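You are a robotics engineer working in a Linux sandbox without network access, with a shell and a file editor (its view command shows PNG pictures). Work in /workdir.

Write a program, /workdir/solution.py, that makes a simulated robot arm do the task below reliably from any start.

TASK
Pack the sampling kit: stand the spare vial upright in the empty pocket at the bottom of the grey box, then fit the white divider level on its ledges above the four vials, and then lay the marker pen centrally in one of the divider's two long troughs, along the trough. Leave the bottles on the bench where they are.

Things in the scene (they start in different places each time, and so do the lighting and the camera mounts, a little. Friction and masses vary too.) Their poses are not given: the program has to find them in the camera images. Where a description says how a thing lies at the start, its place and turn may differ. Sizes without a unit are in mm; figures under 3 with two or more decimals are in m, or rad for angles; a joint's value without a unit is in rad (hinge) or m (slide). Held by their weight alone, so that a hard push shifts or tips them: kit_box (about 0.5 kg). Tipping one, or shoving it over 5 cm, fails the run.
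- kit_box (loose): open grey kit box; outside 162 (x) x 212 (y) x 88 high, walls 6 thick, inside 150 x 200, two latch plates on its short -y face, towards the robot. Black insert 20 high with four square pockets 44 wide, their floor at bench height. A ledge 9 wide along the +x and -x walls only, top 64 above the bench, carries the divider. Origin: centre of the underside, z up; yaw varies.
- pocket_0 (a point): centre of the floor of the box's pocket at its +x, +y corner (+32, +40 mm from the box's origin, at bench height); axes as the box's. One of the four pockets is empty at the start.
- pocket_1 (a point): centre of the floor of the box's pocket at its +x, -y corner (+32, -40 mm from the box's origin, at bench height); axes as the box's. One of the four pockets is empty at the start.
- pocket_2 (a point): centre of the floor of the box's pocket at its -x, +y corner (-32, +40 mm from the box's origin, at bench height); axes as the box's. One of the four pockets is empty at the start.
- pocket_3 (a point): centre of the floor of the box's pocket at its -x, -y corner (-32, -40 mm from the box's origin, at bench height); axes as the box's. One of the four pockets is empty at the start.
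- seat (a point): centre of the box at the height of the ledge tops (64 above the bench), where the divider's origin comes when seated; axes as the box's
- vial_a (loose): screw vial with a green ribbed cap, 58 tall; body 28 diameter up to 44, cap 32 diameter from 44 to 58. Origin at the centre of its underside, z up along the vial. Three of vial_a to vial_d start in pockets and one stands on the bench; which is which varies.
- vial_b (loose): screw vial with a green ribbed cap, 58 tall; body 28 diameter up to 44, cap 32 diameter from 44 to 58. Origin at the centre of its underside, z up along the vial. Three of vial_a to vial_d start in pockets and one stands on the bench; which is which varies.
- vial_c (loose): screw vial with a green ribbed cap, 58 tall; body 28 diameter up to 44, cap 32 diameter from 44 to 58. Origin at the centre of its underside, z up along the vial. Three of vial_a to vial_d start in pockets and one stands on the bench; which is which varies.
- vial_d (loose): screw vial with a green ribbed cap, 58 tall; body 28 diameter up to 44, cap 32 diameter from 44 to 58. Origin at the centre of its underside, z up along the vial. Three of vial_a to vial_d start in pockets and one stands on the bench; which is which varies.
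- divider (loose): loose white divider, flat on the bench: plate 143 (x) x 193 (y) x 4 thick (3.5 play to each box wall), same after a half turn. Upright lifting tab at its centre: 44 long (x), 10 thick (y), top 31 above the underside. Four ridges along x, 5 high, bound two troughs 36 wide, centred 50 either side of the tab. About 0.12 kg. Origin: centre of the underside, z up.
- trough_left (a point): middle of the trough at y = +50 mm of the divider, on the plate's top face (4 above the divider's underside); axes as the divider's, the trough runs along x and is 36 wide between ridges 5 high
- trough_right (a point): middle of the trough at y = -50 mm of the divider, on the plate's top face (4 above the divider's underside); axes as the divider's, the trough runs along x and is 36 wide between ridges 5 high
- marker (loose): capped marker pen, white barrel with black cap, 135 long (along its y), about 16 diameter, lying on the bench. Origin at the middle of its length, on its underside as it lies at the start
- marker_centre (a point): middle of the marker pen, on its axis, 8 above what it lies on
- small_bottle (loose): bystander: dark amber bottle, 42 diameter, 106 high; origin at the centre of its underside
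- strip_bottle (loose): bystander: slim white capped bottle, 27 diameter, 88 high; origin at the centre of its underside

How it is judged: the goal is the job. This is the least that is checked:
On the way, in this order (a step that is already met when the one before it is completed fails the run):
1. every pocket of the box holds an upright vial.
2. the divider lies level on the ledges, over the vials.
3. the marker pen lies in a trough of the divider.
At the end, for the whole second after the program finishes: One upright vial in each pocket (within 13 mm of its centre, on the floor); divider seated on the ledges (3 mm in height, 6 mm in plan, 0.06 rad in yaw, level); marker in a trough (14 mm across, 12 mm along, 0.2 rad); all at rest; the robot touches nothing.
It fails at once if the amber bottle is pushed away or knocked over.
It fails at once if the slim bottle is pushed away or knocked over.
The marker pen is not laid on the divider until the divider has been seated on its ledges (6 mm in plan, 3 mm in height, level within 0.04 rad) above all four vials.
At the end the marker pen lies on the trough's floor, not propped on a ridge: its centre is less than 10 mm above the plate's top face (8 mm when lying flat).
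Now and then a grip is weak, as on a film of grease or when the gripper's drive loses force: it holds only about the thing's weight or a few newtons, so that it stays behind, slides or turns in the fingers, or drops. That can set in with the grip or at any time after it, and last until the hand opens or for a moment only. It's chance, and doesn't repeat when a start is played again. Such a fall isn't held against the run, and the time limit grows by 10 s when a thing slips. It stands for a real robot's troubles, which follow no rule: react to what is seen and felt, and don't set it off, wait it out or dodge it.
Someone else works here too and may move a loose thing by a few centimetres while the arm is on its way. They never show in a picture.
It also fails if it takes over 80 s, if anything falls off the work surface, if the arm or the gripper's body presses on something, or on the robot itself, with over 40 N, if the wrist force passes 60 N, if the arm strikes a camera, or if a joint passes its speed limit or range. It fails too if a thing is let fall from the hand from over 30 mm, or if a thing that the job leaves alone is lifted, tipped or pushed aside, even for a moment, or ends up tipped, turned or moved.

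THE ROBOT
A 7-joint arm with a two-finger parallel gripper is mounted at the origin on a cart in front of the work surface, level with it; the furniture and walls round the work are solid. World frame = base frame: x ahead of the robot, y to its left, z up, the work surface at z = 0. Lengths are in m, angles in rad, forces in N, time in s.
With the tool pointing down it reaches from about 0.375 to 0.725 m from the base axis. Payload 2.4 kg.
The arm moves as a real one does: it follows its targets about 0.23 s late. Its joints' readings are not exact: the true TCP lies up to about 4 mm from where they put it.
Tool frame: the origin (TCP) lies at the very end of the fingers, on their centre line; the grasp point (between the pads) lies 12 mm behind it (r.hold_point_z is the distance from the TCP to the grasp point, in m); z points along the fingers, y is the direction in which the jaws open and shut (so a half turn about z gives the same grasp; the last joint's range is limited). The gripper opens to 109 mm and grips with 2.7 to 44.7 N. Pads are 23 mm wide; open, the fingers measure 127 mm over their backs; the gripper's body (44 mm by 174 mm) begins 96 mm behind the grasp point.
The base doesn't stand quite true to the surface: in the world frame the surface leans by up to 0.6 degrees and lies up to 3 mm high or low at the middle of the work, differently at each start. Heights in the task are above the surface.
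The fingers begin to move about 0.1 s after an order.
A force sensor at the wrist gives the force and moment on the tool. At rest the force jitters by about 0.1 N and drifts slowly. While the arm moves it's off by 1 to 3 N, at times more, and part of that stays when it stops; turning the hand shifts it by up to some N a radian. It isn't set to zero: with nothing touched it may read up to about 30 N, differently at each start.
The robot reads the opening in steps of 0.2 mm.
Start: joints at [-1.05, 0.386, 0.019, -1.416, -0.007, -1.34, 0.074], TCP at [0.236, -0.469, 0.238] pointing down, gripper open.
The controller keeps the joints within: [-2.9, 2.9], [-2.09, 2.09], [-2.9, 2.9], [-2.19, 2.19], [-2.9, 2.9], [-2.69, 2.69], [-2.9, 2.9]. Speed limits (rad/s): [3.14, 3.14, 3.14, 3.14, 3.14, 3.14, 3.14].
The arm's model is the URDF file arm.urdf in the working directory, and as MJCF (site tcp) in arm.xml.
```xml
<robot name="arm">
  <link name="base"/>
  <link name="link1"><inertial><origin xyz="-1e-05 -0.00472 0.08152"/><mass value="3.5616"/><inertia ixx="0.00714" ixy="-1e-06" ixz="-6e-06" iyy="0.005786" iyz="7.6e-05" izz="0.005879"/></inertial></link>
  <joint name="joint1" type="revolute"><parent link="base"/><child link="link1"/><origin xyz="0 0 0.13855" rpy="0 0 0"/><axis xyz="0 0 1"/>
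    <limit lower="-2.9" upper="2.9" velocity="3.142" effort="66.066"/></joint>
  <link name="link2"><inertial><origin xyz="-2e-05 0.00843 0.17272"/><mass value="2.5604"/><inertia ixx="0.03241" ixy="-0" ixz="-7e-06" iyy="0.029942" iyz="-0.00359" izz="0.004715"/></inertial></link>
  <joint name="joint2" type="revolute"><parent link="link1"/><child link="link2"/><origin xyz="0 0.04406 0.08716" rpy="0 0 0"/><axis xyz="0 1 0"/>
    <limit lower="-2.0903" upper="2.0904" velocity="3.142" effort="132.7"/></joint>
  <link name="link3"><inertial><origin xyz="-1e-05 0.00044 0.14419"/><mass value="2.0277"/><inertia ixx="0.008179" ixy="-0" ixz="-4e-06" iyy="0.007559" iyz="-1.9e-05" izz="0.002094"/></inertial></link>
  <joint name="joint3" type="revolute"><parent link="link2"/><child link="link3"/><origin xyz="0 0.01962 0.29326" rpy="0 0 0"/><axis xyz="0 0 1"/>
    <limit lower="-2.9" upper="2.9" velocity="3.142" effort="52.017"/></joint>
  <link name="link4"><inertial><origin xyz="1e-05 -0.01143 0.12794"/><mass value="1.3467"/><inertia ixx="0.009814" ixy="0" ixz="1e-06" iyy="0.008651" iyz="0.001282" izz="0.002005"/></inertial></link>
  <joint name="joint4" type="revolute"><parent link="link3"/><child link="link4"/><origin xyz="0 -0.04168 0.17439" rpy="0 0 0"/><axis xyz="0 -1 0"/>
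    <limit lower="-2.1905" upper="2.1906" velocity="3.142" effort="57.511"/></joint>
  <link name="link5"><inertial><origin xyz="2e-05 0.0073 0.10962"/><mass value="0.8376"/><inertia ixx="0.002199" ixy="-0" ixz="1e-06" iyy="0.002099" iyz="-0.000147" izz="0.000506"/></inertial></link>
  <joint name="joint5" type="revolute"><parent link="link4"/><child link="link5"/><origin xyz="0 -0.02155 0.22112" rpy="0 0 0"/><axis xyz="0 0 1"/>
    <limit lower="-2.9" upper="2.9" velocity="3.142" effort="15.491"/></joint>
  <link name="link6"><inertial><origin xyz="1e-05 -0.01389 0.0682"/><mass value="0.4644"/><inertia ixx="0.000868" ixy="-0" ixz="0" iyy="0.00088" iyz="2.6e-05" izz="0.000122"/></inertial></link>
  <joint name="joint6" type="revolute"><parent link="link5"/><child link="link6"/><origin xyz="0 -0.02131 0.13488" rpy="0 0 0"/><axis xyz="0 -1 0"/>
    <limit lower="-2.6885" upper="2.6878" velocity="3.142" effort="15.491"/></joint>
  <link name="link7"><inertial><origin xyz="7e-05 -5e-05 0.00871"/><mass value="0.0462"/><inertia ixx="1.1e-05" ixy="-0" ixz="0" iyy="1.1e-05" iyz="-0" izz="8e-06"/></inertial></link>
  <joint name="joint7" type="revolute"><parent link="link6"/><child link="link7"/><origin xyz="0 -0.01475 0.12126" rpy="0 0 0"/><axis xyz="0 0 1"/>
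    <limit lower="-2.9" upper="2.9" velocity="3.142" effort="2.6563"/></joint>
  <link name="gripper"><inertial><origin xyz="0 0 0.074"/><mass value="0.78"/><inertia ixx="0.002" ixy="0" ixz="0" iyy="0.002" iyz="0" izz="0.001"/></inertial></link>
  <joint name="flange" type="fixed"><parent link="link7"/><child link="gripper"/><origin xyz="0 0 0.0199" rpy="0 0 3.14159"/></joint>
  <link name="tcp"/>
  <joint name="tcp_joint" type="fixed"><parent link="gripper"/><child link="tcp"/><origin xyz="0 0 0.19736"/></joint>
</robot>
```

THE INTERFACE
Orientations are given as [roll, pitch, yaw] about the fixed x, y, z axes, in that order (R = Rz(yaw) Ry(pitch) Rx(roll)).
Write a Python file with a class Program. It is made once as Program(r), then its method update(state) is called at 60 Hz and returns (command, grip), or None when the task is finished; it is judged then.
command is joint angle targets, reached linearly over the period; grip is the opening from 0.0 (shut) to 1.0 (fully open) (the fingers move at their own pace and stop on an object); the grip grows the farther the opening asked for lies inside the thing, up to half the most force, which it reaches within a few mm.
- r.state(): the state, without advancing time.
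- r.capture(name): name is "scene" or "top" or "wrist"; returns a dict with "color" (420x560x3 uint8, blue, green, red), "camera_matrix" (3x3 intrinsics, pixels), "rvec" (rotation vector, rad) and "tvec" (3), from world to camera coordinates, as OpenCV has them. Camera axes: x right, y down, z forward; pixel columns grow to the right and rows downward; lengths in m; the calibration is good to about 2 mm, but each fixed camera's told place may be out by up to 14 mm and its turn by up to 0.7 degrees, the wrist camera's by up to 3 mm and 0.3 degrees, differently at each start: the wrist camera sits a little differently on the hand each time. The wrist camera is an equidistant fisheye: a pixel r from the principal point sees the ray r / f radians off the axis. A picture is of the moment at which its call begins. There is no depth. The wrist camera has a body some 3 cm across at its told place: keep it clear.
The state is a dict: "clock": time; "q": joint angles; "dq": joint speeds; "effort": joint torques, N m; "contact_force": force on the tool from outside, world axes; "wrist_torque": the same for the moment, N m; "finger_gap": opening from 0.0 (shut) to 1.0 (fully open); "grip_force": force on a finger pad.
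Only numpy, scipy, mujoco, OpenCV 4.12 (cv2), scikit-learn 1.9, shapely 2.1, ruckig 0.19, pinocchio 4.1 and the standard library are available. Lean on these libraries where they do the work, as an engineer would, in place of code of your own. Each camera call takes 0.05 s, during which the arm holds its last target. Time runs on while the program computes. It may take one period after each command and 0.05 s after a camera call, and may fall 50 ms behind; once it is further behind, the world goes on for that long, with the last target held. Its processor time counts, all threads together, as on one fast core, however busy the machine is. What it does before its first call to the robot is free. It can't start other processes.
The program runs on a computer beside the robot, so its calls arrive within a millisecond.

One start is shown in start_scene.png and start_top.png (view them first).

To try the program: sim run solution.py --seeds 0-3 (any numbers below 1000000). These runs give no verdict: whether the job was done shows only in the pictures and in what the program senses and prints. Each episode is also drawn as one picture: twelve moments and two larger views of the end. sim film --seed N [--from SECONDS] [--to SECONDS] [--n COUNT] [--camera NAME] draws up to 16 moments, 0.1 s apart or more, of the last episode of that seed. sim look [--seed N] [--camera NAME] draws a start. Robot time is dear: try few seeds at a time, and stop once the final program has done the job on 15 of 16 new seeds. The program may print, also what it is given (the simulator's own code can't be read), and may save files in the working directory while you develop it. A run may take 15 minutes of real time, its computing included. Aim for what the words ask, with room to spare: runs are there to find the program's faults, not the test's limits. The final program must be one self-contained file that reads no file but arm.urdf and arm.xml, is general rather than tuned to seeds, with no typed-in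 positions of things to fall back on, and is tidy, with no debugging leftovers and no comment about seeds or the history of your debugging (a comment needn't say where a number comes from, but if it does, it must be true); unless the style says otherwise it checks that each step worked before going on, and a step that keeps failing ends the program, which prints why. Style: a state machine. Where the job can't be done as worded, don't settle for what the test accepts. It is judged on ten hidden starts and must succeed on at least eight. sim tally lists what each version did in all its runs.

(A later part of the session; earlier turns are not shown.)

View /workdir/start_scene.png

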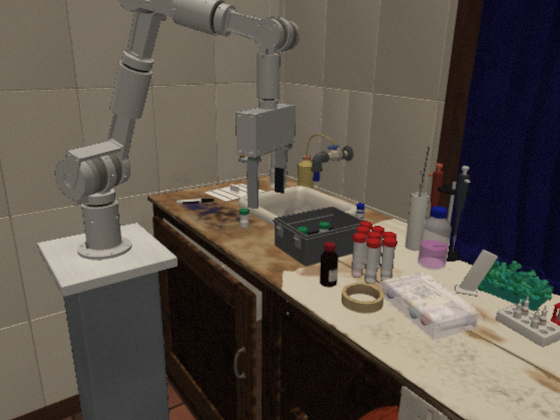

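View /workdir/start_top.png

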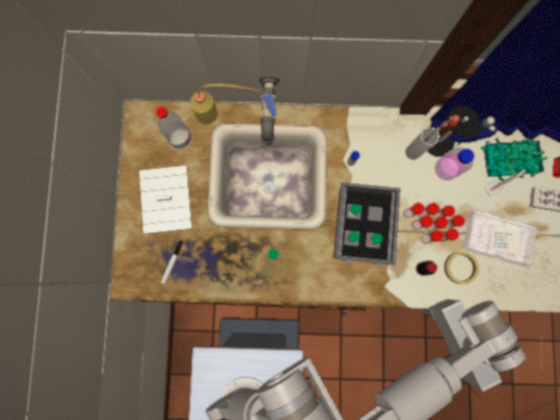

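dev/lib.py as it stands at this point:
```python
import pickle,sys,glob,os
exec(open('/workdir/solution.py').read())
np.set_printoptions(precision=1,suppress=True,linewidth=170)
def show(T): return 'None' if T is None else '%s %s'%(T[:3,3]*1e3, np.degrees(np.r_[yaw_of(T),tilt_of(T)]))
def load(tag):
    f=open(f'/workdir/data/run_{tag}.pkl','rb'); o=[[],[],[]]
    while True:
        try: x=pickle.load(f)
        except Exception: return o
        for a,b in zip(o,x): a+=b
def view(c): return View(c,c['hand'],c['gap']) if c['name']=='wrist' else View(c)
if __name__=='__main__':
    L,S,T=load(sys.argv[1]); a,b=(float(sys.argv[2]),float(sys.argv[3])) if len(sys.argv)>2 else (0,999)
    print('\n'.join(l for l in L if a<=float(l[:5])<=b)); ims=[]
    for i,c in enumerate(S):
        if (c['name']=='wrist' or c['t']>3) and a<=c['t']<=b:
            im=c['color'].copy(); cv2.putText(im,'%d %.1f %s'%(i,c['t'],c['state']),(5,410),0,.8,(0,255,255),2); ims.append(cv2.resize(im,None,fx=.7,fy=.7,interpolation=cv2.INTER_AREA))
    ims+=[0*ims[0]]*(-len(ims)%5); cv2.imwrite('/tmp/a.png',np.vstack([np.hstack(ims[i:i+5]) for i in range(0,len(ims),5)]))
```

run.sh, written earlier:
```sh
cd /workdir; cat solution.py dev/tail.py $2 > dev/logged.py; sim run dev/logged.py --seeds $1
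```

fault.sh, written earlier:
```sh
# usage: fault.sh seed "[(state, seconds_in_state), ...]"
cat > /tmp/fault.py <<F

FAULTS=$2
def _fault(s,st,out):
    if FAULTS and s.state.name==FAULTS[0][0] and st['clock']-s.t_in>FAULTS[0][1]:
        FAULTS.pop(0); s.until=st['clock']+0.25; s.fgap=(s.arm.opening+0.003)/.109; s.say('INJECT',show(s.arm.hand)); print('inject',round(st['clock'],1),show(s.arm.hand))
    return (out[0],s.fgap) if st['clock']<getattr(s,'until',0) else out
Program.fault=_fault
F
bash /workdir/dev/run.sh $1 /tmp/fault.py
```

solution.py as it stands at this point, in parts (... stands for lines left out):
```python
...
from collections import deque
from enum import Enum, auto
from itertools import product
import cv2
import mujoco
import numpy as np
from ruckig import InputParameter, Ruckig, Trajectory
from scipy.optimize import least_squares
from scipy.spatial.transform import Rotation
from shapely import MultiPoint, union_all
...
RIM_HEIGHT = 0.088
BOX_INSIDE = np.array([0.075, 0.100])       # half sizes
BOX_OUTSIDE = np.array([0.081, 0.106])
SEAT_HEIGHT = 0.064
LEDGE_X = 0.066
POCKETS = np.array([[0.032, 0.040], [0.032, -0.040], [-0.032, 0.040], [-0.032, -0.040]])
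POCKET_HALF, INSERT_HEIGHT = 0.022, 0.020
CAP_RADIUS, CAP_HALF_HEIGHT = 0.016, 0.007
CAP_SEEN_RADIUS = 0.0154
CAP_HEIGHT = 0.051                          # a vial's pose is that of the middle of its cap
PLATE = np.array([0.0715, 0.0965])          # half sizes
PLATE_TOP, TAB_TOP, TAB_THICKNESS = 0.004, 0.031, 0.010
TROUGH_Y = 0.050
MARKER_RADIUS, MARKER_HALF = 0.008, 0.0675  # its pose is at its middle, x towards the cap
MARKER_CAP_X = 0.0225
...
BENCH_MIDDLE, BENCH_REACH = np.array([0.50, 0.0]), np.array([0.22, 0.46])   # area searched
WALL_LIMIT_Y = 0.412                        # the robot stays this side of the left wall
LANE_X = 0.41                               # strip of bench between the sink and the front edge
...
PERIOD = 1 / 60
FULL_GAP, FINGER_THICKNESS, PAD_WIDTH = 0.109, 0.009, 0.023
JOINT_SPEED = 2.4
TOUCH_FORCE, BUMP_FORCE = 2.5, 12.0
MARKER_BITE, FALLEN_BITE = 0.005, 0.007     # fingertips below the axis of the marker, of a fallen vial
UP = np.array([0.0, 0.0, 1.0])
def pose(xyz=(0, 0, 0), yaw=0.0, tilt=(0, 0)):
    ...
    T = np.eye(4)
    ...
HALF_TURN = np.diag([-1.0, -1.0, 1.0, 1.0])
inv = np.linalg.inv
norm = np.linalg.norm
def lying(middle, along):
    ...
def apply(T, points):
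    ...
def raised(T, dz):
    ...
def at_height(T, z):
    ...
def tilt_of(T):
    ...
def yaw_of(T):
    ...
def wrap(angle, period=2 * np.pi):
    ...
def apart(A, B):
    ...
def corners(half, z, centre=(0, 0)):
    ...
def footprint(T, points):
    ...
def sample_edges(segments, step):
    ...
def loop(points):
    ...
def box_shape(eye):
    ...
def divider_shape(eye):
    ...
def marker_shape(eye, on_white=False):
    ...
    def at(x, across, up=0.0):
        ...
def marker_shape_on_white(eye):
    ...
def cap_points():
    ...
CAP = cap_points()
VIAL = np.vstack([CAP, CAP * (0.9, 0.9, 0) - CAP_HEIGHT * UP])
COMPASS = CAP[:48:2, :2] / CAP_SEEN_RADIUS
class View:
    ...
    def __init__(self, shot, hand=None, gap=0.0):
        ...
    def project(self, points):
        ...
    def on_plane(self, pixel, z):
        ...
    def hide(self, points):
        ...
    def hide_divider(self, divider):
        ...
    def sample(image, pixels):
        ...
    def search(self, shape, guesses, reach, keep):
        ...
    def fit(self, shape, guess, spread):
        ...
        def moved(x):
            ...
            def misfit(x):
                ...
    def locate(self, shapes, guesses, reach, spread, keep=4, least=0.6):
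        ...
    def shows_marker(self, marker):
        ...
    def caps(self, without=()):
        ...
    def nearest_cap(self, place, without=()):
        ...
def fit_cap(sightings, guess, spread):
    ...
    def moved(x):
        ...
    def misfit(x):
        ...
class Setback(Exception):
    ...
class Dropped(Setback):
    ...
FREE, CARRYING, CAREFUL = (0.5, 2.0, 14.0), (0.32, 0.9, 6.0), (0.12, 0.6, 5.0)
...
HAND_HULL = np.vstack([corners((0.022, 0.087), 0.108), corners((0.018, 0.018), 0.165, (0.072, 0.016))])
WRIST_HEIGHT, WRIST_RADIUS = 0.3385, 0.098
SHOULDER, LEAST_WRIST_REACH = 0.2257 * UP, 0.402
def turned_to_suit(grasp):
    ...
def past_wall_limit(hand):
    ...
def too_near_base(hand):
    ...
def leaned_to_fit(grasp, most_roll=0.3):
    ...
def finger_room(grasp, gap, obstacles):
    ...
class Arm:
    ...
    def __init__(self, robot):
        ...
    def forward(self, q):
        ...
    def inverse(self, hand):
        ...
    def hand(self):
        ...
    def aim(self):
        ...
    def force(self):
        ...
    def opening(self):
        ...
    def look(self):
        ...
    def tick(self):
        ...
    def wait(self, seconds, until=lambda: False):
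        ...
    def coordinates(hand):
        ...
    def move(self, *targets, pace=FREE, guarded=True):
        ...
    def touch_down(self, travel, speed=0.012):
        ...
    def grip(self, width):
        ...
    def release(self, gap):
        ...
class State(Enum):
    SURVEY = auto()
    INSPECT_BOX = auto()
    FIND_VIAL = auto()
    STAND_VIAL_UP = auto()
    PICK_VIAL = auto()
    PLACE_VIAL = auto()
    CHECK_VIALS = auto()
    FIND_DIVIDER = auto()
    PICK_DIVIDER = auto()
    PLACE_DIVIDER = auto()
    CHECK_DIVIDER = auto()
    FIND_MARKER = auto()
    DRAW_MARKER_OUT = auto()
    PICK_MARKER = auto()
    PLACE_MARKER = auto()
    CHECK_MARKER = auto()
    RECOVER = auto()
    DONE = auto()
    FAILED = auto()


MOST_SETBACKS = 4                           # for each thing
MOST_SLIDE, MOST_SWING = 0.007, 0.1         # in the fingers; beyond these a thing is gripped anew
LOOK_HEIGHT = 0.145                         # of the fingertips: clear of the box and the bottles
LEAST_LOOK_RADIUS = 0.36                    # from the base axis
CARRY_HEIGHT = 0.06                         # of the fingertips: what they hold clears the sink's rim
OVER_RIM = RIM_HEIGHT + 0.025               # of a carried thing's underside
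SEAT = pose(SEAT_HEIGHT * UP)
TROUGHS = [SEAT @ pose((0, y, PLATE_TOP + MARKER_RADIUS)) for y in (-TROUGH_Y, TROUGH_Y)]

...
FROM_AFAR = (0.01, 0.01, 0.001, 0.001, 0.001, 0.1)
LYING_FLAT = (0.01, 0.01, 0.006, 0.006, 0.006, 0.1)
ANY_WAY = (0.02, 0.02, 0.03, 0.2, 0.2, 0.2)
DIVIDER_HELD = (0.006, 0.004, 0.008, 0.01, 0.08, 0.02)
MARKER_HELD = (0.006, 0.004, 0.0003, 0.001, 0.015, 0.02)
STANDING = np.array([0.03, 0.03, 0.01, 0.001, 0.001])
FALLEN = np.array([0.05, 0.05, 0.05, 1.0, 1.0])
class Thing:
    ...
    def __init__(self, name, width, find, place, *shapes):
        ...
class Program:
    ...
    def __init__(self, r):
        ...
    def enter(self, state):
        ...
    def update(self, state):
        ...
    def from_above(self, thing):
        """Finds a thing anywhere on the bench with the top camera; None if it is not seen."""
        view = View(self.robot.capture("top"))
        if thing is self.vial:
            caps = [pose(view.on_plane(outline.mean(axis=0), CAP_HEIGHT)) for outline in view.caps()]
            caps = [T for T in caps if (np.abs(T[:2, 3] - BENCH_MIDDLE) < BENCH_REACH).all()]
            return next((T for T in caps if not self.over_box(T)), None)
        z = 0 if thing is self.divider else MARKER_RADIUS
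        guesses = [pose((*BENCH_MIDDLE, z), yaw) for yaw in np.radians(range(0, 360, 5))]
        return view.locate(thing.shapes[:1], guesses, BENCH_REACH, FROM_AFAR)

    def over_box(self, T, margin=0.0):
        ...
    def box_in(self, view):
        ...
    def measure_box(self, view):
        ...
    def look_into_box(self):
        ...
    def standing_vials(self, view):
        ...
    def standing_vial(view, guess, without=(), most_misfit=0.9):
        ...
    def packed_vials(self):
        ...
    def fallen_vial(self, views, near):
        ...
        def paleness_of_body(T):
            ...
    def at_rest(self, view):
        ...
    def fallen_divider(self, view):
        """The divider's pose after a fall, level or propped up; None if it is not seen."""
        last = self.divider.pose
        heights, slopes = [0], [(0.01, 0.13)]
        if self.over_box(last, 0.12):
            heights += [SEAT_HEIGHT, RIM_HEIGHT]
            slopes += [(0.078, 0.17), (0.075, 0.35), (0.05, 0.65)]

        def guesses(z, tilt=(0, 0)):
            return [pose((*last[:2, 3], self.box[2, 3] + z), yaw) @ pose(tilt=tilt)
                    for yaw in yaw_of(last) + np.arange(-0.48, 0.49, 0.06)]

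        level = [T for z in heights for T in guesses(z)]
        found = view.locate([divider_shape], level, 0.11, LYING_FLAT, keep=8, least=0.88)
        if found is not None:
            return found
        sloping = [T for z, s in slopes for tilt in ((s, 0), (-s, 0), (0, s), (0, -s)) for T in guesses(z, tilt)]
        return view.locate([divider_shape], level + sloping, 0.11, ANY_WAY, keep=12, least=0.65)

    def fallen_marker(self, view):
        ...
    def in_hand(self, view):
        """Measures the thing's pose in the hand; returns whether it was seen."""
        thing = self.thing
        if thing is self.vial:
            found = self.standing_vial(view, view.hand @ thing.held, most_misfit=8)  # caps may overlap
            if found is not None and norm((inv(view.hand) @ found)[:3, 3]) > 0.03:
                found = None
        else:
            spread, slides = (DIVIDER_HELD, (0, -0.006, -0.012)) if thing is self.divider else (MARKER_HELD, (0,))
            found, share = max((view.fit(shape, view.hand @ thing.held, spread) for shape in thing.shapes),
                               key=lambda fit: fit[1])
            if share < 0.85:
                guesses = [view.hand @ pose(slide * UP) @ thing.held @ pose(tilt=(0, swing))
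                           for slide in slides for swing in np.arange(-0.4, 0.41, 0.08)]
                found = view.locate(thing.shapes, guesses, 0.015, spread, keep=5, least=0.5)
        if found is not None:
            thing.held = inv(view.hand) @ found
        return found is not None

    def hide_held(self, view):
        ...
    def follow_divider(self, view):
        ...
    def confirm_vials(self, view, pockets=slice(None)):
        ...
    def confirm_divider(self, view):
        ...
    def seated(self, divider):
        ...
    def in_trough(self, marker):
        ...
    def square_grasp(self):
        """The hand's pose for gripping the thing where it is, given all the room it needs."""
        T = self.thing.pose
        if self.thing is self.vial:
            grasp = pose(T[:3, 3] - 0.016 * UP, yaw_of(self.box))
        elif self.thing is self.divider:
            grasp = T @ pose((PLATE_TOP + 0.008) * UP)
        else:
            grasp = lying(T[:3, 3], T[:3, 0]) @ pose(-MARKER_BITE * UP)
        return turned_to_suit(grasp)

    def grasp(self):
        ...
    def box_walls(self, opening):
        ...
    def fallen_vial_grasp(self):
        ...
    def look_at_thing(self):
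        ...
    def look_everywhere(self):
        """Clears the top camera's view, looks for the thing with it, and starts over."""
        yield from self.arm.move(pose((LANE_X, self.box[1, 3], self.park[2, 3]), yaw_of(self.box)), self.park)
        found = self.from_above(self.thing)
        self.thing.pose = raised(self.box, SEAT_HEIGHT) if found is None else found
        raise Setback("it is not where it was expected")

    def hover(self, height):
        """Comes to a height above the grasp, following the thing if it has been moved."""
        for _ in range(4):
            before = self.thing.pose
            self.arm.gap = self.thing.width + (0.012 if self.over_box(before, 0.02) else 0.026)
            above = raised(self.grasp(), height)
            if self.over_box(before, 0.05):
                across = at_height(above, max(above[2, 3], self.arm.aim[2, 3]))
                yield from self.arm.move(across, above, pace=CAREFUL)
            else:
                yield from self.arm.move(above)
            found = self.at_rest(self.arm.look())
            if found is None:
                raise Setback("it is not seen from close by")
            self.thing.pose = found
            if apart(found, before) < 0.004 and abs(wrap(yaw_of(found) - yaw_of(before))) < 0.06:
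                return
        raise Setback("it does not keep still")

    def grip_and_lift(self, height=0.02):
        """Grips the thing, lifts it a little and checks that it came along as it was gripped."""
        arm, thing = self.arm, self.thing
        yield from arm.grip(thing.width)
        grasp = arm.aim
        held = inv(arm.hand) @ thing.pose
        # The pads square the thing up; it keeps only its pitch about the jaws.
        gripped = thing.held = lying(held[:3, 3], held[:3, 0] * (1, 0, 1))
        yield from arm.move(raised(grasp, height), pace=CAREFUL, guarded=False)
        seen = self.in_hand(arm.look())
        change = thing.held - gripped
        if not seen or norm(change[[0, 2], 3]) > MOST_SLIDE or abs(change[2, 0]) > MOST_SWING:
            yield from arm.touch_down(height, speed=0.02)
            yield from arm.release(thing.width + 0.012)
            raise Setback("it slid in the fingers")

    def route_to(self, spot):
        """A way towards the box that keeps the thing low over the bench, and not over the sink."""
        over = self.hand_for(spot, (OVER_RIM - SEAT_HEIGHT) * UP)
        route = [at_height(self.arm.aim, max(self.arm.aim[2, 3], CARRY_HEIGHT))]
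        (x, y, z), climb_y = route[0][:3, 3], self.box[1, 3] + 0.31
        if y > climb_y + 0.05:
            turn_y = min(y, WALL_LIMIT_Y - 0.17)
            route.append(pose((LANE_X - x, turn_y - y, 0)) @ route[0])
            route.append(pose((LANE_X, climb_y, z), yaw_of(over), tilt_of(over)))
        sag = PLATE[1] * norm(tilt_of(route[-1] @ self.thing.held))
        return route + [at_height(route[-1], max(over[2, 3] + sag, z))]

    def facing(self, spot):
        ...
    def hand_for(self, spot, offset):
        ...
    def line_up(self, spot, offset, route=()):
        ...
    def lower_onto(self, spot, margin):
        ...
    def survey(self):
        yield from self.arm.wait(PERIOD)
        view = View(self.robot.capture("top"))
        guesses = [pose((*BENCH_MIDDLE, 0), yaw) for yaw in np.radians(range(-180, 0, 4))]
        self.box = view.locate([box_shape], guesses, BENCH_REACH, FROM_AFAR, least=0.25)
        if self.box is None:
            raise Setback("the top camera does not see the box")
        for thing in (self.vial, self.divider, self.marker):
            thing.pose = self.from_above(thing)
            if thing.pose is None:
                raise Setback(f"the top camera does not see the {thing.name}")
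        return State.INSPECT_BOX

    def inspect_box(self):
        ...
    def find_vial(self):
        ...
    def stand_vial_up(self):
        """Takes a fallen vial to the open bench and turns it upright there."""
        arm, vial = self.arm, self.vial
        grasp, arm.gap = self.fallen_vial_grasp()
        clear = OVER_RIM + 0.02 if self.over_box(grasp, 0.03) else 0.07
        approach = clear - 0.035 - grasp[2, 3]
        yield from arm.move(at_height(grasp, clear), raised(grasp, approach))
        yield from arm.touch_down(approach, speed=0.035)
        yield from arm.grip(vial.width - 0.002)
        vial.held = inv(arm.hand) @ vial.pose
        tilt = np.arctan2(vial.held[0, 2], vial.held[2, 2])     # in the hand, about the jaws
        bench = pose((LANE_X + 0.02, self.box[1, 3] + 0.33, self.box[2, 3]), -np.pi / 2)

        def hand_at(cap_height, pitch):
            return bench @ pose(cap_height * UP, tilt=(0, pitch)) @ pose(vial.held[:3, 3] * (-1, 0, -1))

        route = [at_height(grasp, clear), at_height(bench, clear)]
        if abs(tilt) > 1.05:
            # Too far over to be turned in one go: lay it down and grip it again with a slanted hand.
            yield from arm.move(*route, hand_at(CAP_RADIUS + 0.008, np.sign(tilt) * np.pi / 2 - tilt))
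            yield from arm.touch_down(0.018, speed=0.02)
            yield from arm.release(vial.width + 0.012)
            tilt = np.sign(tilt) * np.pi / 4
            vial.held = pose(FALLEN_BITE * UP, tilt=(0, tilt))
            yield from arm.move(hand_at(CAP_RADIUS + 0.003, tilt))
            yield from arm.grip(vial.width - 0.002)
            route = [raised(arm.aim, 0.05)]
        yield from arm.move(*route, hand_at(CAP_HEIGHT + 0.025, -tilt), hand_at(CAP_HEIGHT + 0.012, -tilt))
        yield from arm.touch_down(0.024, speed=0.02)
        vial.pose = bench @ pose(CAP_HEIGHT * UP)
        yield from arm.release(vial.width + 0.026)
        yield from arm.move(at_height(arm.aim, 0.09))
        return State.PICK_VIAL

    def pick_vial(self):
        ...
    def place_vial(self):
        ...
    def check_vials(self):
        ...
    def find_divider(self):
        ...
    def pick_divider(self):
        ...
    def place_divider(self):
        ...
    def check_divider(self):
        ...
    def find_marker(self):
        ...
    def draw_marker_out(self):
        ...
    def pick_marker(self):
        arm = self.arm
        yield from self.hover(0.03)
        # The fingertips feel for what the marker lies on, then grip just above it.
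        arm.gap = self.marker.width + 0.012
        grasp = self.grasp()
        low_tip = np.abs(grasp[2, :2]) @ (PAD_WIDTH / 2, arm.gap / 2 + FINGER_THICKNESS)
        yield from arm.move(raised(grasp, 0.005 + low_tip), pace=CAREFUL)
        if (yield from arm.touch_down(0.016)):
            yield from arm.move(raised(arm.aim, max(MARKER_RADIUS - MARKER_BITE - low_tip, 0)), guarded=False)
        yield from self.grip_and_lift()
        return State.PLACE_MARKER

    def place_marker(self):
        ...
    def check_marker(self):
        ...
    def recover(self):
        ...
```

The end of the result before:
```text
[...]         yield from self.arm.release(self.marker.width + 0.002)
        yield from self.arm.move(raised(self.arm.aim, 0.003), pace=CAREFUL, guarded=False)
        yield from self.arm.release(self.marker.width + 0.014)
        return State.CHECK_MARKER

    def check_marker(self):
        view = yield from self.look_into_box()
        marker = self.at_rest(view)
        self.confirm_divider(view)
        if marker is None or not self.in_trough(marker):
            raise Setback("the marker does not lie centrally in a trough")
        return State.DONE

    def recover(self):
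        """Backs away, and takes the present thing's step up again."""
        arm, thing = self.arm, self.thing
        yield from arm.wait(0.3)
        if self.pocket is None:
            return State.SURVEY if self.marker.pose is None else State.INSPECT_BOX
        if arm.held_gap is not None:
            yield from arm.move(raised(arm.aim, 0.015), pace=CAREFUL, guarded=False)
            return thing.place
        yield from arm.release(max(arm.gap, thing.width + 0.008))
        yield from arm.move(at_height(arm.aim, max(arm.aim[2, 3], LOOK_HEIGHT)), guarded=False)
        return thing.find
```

```bash
cd /workdir; python3 - <<'E'
exec(open('dev/ed.py').read())
rep("guesses, BENCH_REACH, FROM_AFAR)","guesses, BENCH_REACH, FROM_AFAR, least=0.55)")
rep("FROM_AFAR, least=0.25)","FROM_AFAR, least=0.4)")
rep('''                found = view.locate(thing.shapes, guesses, 0.015, spread, keep=5, least=0.5)
''','''                shifted = view.locate(thing.shapes, guesses, 0.015, spread, keep=5, least=max(0.5, share + 0.12))
                if shifted is not None or share < 0.55:
                    found = shifted
''')
rep('''        arm.gap = self.marker.width + 0.012
''','''        arm.gap = self.marker.width + (0.007 if self.marker.setbacks else 0.012)
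''')
rep('''        if (yield from arm.touch_down(0.016)):
            yield from arm.move(raised(arm.aim, max(MARKER_RADIUS - MARKER_BITE - low_tip, 0)), guarded=False)
''','''        if (yield from arm.touch_down(0.016)):
            grasp = raised(arm.aim, max(MARKER_RADIUS - MARKER_BITE - low_tip, 0))
        yield from arm.move(grasp, guarded=False)
''')
rep('''            grasp = pose(T[:3, 3] - 0.016 * UP, yaw_of(self.box))
''','''            grasp = pose(T[:3, 3] - 0.016 * UP, yaw_of(self.box))
            if finger_room(grasp, self.vial.width + WIDE_PLAY, self.box_walls(BOX_INSIDE)) < 0.002:
                grasp = grasp @ pose(yaw=np.pi / 2)
''')
rep("(0.012 if self.over_box(before, 0.02) else 0.026)","(TIGHT_PLAY if self.over_box(before, 0.02) else WIDE_PLAY)")
rep("width + 0.012)","width + TIGHT_PLAY)"); rep("width + 0.026)","width + WIDE_PLAY)"); rep("self.marker.setbacks else 0.012)","self.marker.setbacks else TIGHT_PLAY)")
rep("LOOK_HEIGHT = 0.145","TIGHT_PLAY, WIDE_PLAY = 0.012, 0.026        # by which the open gap exceeds a thing's width\nLOOK_HEIGHT = 0.145")
rep('''        self.thing.pose = raised(self.box, SEAT_HEIGHT) if found is None else found
''','''        self.thing.pose = self.box @ SEAT if found is None else found   # if not on the bench, try the box
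''')
E
python3 -m pyflakes solution.py; awk 'length>120' solution.py; bash dev/run.sh 100-105
```

```text
seed 100: ran (46.36 s, 0.68 s of it while the program computed)
  peaks : {'wrist_N': 14.36, 'joint_speed': 0.54}
    tag 9.879
        24.7    RES vials [ 2.4  0.7 -1.8] [ 1.2  0.3 -2. ] None None
        45.0    RES seat [ 0.  -0.  -2.3] [ 0.1 -0.  -0. ]
        45.0    RES trough [ -1.6 -49.   16.9] [ 0.  0. -0.]
       touch ['True 10.4/4.8', 'False 12.0/0.5', 'True 5.5/6.0', 'True 8.6/14.9', 'True 6.4/6.3'] 
    The kit is packed.
seed 101: ran (49.01 s, 0.64 s of it while the program computed)
  peaks : {'wrist_N': 8.64, 'joint_speed': 0.45}
    tag 8.720
        25.4    RES vials [ 1.8 -1.  -0.8] [ 0.2 -3.3 -1.8] None None
        47.7    RES seat [ 0.   0.8 -1.5] [-0.1  0.  -0.4]
        47.7    RES trough [ -1.9 -49.2  15.5] [-0.4 -0.   0. ]
       touch ['False 15.0/2.2', 'False 12.0/0.5', 'True 5.2/6.2', 'True 8.5/9.1', 'True 4.6/3.5'] 
    The kit is packed.
seed 102: ran (45.91 s, 0.69 s of it while the program computed)
  peaks : {'wrist_N': 12.38, 'joint_speed': 0.53}; upsets: ['divider was moved 26 mm at 15.9 s']
    tag 8.516
        24.2    RES vials [ 2.2  0.5 -1.1] [ 2.2 -0.1 -1.5] None None
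        44.5    RES seat [-0.5 -0.2 -2.1] [-0.1 -0.4  0.1]
        44.5    RES trough [ -1.  -49.5  14.2] [-0.2  0.   0. ]
       touch ['True 10.2/5.6', 'False 12.0/0.2', 'True 5.2/7.0', 'True 6.4/12.7', 'True 5.9/6.8'] 
    The kit is packed.
seed 103: ran (46.69 s, 0.64 s of it while the program computed)
  peaks : {'wrist_N': 11.18, 'joint_speed': 0.46}; upsets: ['divider was moved 18 mm at 16.1 s']
    tag 1.971
        24.7    RES vials [ 1.8  0.6 -0.6] [ 0.3  2.3 -1.9] None None
        45.3    RES seat [-0.3 -0.2 -2. ] [-0.1 -0.2  0.1]
        45.3    RES trough [ -1.1 -49.3  15.5] [-0.  0.  0.]
       touch ['False 15.0/1.4', 'False 12.0/0.4', 'True 5.3/6.3', 'True 8.9/11.4', 'True 6.1/7.2'] WEAK 7.3-13.1 n=342
    The kit is packed.
seed 104: ran (47.44 s, 0.66 s of it while the program computed)
  peaks : {'wrist_N': 12.33, 'joint_speed': 0.57}
    tag 1.638
        24.9    RES vials [1.8 0.5 0.7] [ 1.6  2.1 -0.3] None None
        46.1    RES seat [-0.4 -0.8 -1.9] [ 0.  -0.4 -0.1]
        46.1    RES trough [ -0.4 -50.5  15.3] [0.3 0.  0. ]
       touch ['True 9.7/6.0', 'False 12.0/0.4', 'True 5.3/8.0', 'True 8.6/12.4', 'True 7.0/6.8'] 
    The kit is packed.
seed 105: ran (47.15 s, 0.67 s of it while the program computed)
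  peaks : {'wrist_N': 13.92, 'joint_speed': 0.48}; upsets: ['divider was moved 29 mm at 16.1 s']
    tag 3.531
        24.5    RES vials [ 2.2  0.4 -0.7] [-1.4 -1.9 -1.7] None None
        45.8    RES seat [-0.   0.2 -2.2] [-0.1 -0.2  0. ]
        45.8    RES trough [  1.  -49.7  12. ] [-180.    0.    0.]
       touch ['True 9.8/4.2', 'False 12.0/0.6', 'True 5.5/5.4', 'True 6.9/14.1', 'True 8.5/7.2'] 
    The kit is packed.
6 run
```

```bash
cd /workdir; cp $(ls -t pics/film_*_101.png | head -1) /tmp/b.png; bash dev/fault.sh 5 "[('PLACE_DIVIDER',4.0),('PLACE_MARKER',3.4)]"; python3 dev/lib.py 1.904 24 99 | grep -v shot
```

View /tmp/b.png

View /tmp/a.png

```text
seed 5: ran (42.63 s, 1.62 s of it while the program computed)
  peaks : {'wrist_N': 4.16, 'joint_speed': 0.51}
    tag 1.904
        15.3    RES vials [2.  0.4 0.5] [-0.2  2.7 -0.5] [-1.   0.3 -0.8] [ 0.2 -1.3 -0. ]
        39.3    RES seat [-192.3   86.5    7.8] [-175.9   -7.9    1.5]
       -
       touch ['True 9.0/4.4'] WEAK 24.8-25.0 n=15
    inject 24.7 [ 516.9 -186.7  124.6] [-94.7   0.   -0.4]
    25.0 s, PLACE_DIVIDER: it slipped out of the fingers
    28.5 s, PICK_DIVIDER: it is not seen from close by
    33.5 s, PICK_DIVIDER: it is not seen from close by
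    37.1 s, PICK_DIVIDER: it is not seen from close by
    41.3 s, PICK_DIVIDER: it is not seen from close by
    Stopped: packing the divider keeps failing, for the reasons above.
1 run
 24.7 INJECT [ 516.9 -186.7  124.6] [-94.7   0.   -0.4]
 25.0 == RECOVER gap 4.1 force 0.0
 26.4 == FIND_DIVIDER gap 18.0 force 0.0
 27.2    anywhere [ 607.2 -158.7   61. ] [90.3 -1.2  0.8]
 27.2    RES seat [-170.3   52.2   -0.8] [-174.7   -0.8   -1.6]
 27.2 == PICK_DIVIDER gap 107.3 force 0.0
 28.5    rest None
 28.5 == RECOVER gap 35.9 force 0.0
 29.8 == FIND_DIVIDER gap 35.9 force 0.0
 30.5    anywhere [ 681.4 -141.6   86.7] [90.   1.3  3.7]
 30.5    RES seat [-193.9  124.6   24.6] [-174.9   -3.9    0.7]
 30.5 == PICK_DIVIDER gap 108.7 force 0.0
 31.9    rest [ 651.1 -146.2   85.3] [90.   1.3  3.7]
 32.9    rest [ 642.8 -147.6   83.1] [90.   1.3  3.7]
 33.5    rest None
 33.5 == RECOVER gap 35.9 force 0.0
 34.7 == FIND_DIVIDER gap 35.9 force 0.0
 35.6    anywhere [ 703.1 -142.    57.6] [90.   1.7  3.6]
 35.6    RES seat [-195.3  146.2   -4.6] [-175.    -3.9    1. ]
 35.6 == PICK_DIVIDER gap 108.9 force 0.0
 37.1    rest None
 37.1 == RECOVER gap 35.9 force 0.0
 38.4 == FIND_DIVIDER gap 35.9 force 0.0
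 39.3    anywhere [ 643.4 -139.8   69.7] [89.1  2.5  7.6]
 39.3    RES seat [-192.3   86.5    7.8] [-175.9   -7.9    1.5]
 39.3 == PICK_DIVIDER gap 108.9 force 0.0
 40.6    rest [ 641.9 -147.    70.9] [89.8  2.5  7.6]
 41.3    rest None
 41.3 == FAILED gap 35.9 force 0.0
```

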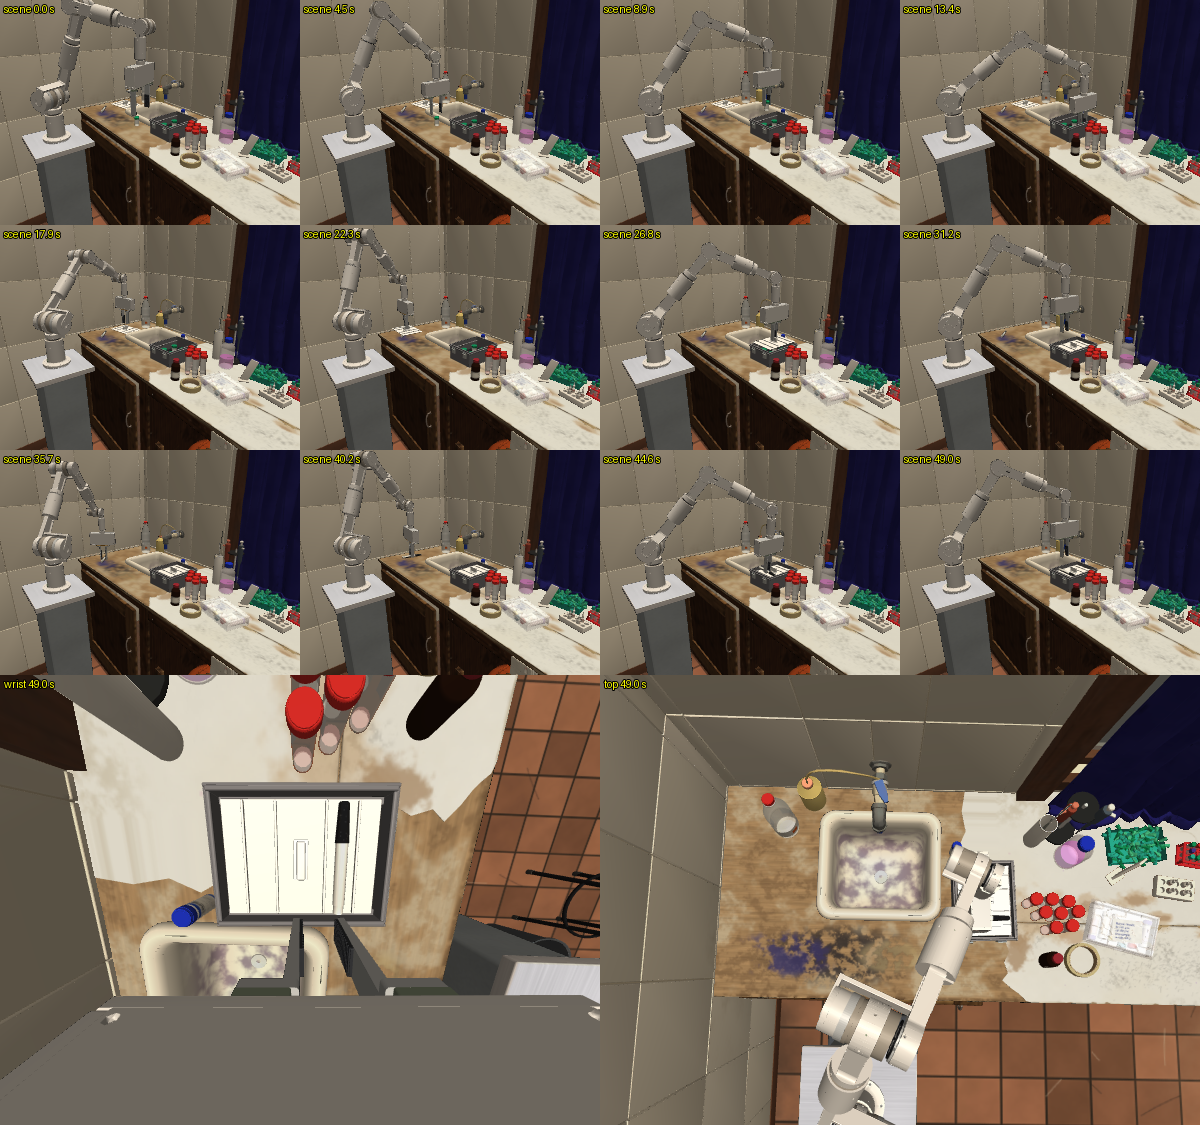

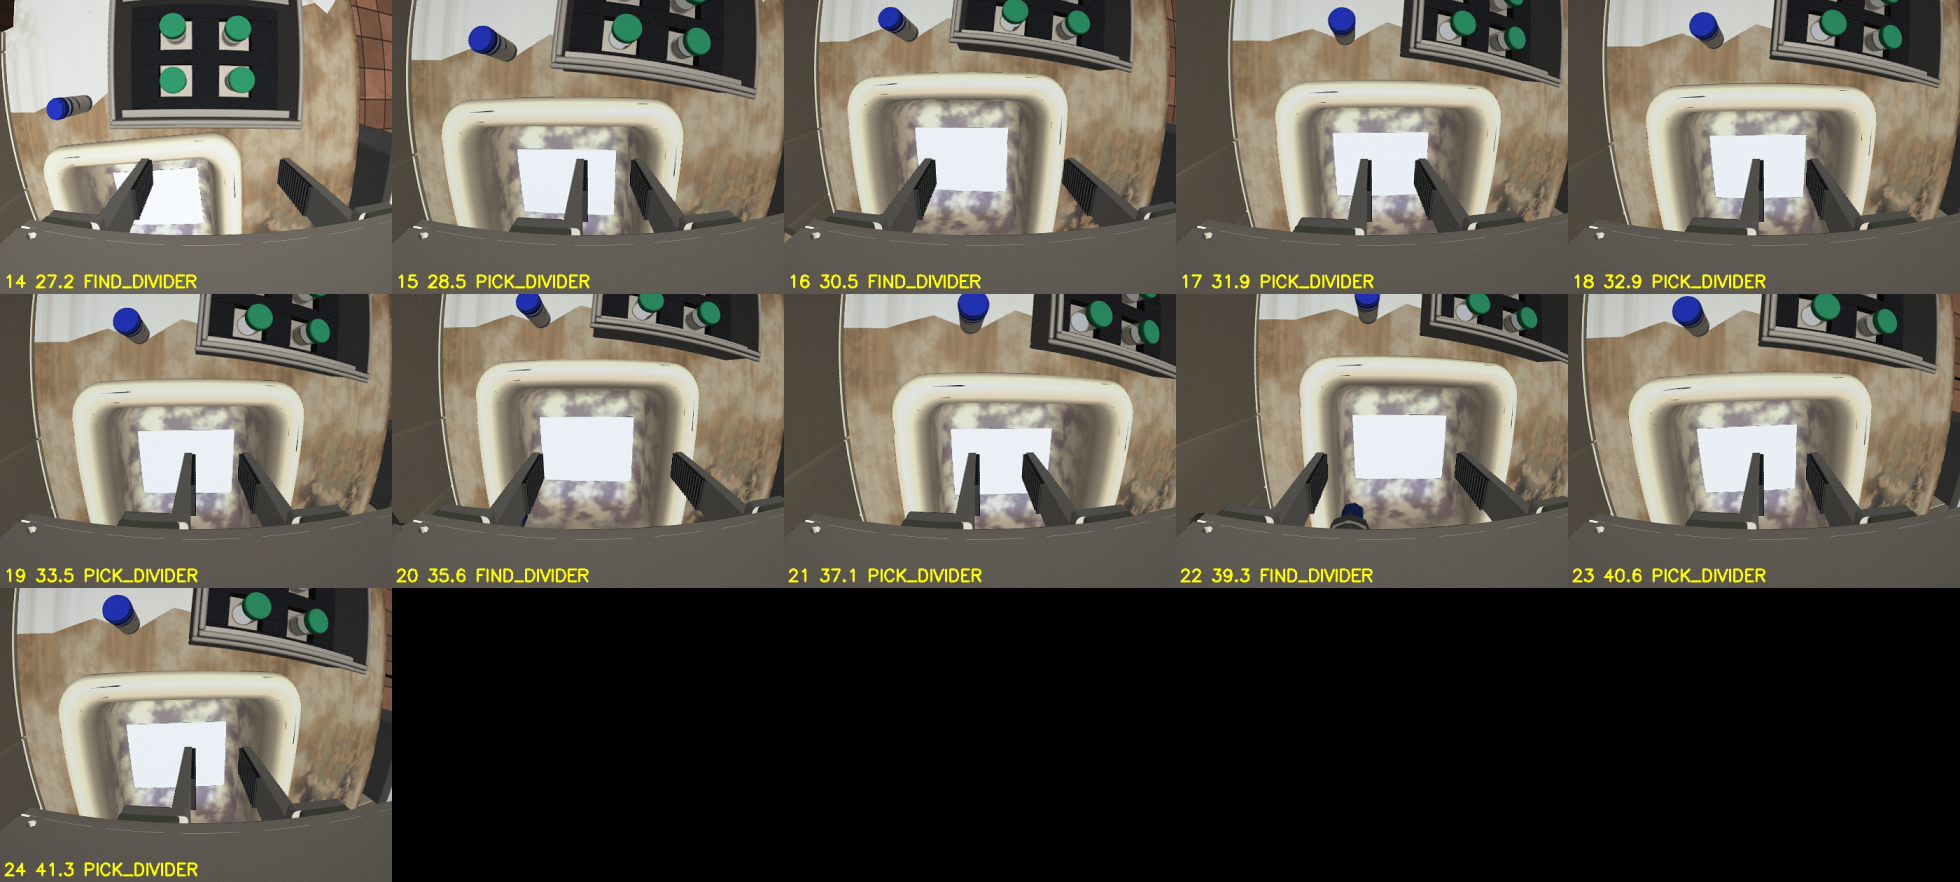

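```bash
cd /workdir; python3 - <<'E'
exec(open('dev/ed.py').read())
rep('''        return route + [at_height(route[-1], max(over[2, 3] + sag, z))]
''','''        route.append(at_height(route[-1], max(over[2, 3] + sag, z)))
        if y > leave_y + 0.05:
            route.append(pose((LANE_X + 0.02, leave_y, over[2, 3]), yaw_of(over), tilt_of(over)))
        return route
''')
rep('''        (x, y, z), climb_y = route[0][:3, 3], self.box[1, 3] + 0.31
''','''        x, y, z = route[0][:3, 3]
        climb_y, leave_y = self.box[1, 3] + 0.29, self.box[1, 3] + 0.13
''')
rep('''        return view.locate([divider_shape], level + sloping, 0.11, ANY_WAY, keep=12, least=0.65)
''','''        found = view.locate([divider_shape], level + sloping, 0.11, ANY_WAY, keep=12, least=0.65)
        if found is None or self.over_box(found):
            return found
        on_bench = apply(found, corners(PLATE, 0))[:, 2].min() < self.box[2, 3] + 0.02
        return found if on_bench else None
''')
E
bash dev/fault.sh 5 "[('PLACE_DIVIDER',3.1),('PLACE_MARKER',3.95)]"; python3 dev/lib.py 1.904 24 99 | grep -E "==|any|INJ"
```

View /tmp/a.png

```text
seed 5: ran (55.42 s, 0.92 s of it while the program computed)
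  peaks : {'wrist_N': 8.46, 'joint_speed': 0.51}
    tag 1.904
        34.0    RES vials [ 2.3  0.8 -0.4] [ 0.   2.7 -1.3] None None
        54.1    RES seat [-0.2 -0.9 -1.2] [-0.  -0.1 -0.1]
        54.1    RES trough [  2.6 -44.3  14. ] [178.2  -0.1  -0.4]
       touch ['True 9.3/6.2', 'False 12.0/0.5', 'True 4.8/6.6', 'True 5.6/8.7'] WEAK 23.9-51.3 n=30
    inject 23.8 [410.2 -33.7  96.9] [-94.7   0.1  -0.2]
    24.2 s, PLACE_DIVIDER: it slipped out of the fingers
    inject 50.9 [ 485.1 -310.6  119.7] [-95.4   1.2  -0.6]
    51.3 s, PLACE_MARKER: it slipped out of the fingers
    The kit is packed.
1 run
 24.2 == RECOVER gap 4.1 force 0.0
 25.6 == FIND_DIVIDER gap 18.0 force 0.0
 26.6    anywhere [377.6 -35.7  -1.9] [84.3  0.  -0. ]
 26.6 == PICK_DIVIDER gap 108.9 force 0.0
 30.2 == PLACE_DIVIDER gap 10.0 force 22.3
 38.8 == CHECK_DIVIDER gap 29.9 force 0.0
 39.9 == FIND_MARKER gap 30.1 force 0.0
 41.9 == PICK_MARKER gap 70.1 force 0.0
 47.0 == PLACE_MARKER gap 15.0 force 22.3
 50.9 INJECT [ 485.1 -310.6  119.7] [-95.4   1.2  -0.6]
 51.3 == RECOVER gap 9.0 force 0.0
 52.7 == FIND_MARKER gap 24.0 force 0.0
 53.7    anywhere [ 494.9 -322.7   72.9] [83. -0.  0.]
 53.7 == CHECK_MARKER gap 24.0 force 0.0
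 54.1 == DONE gap 24.0 force 0.0
```

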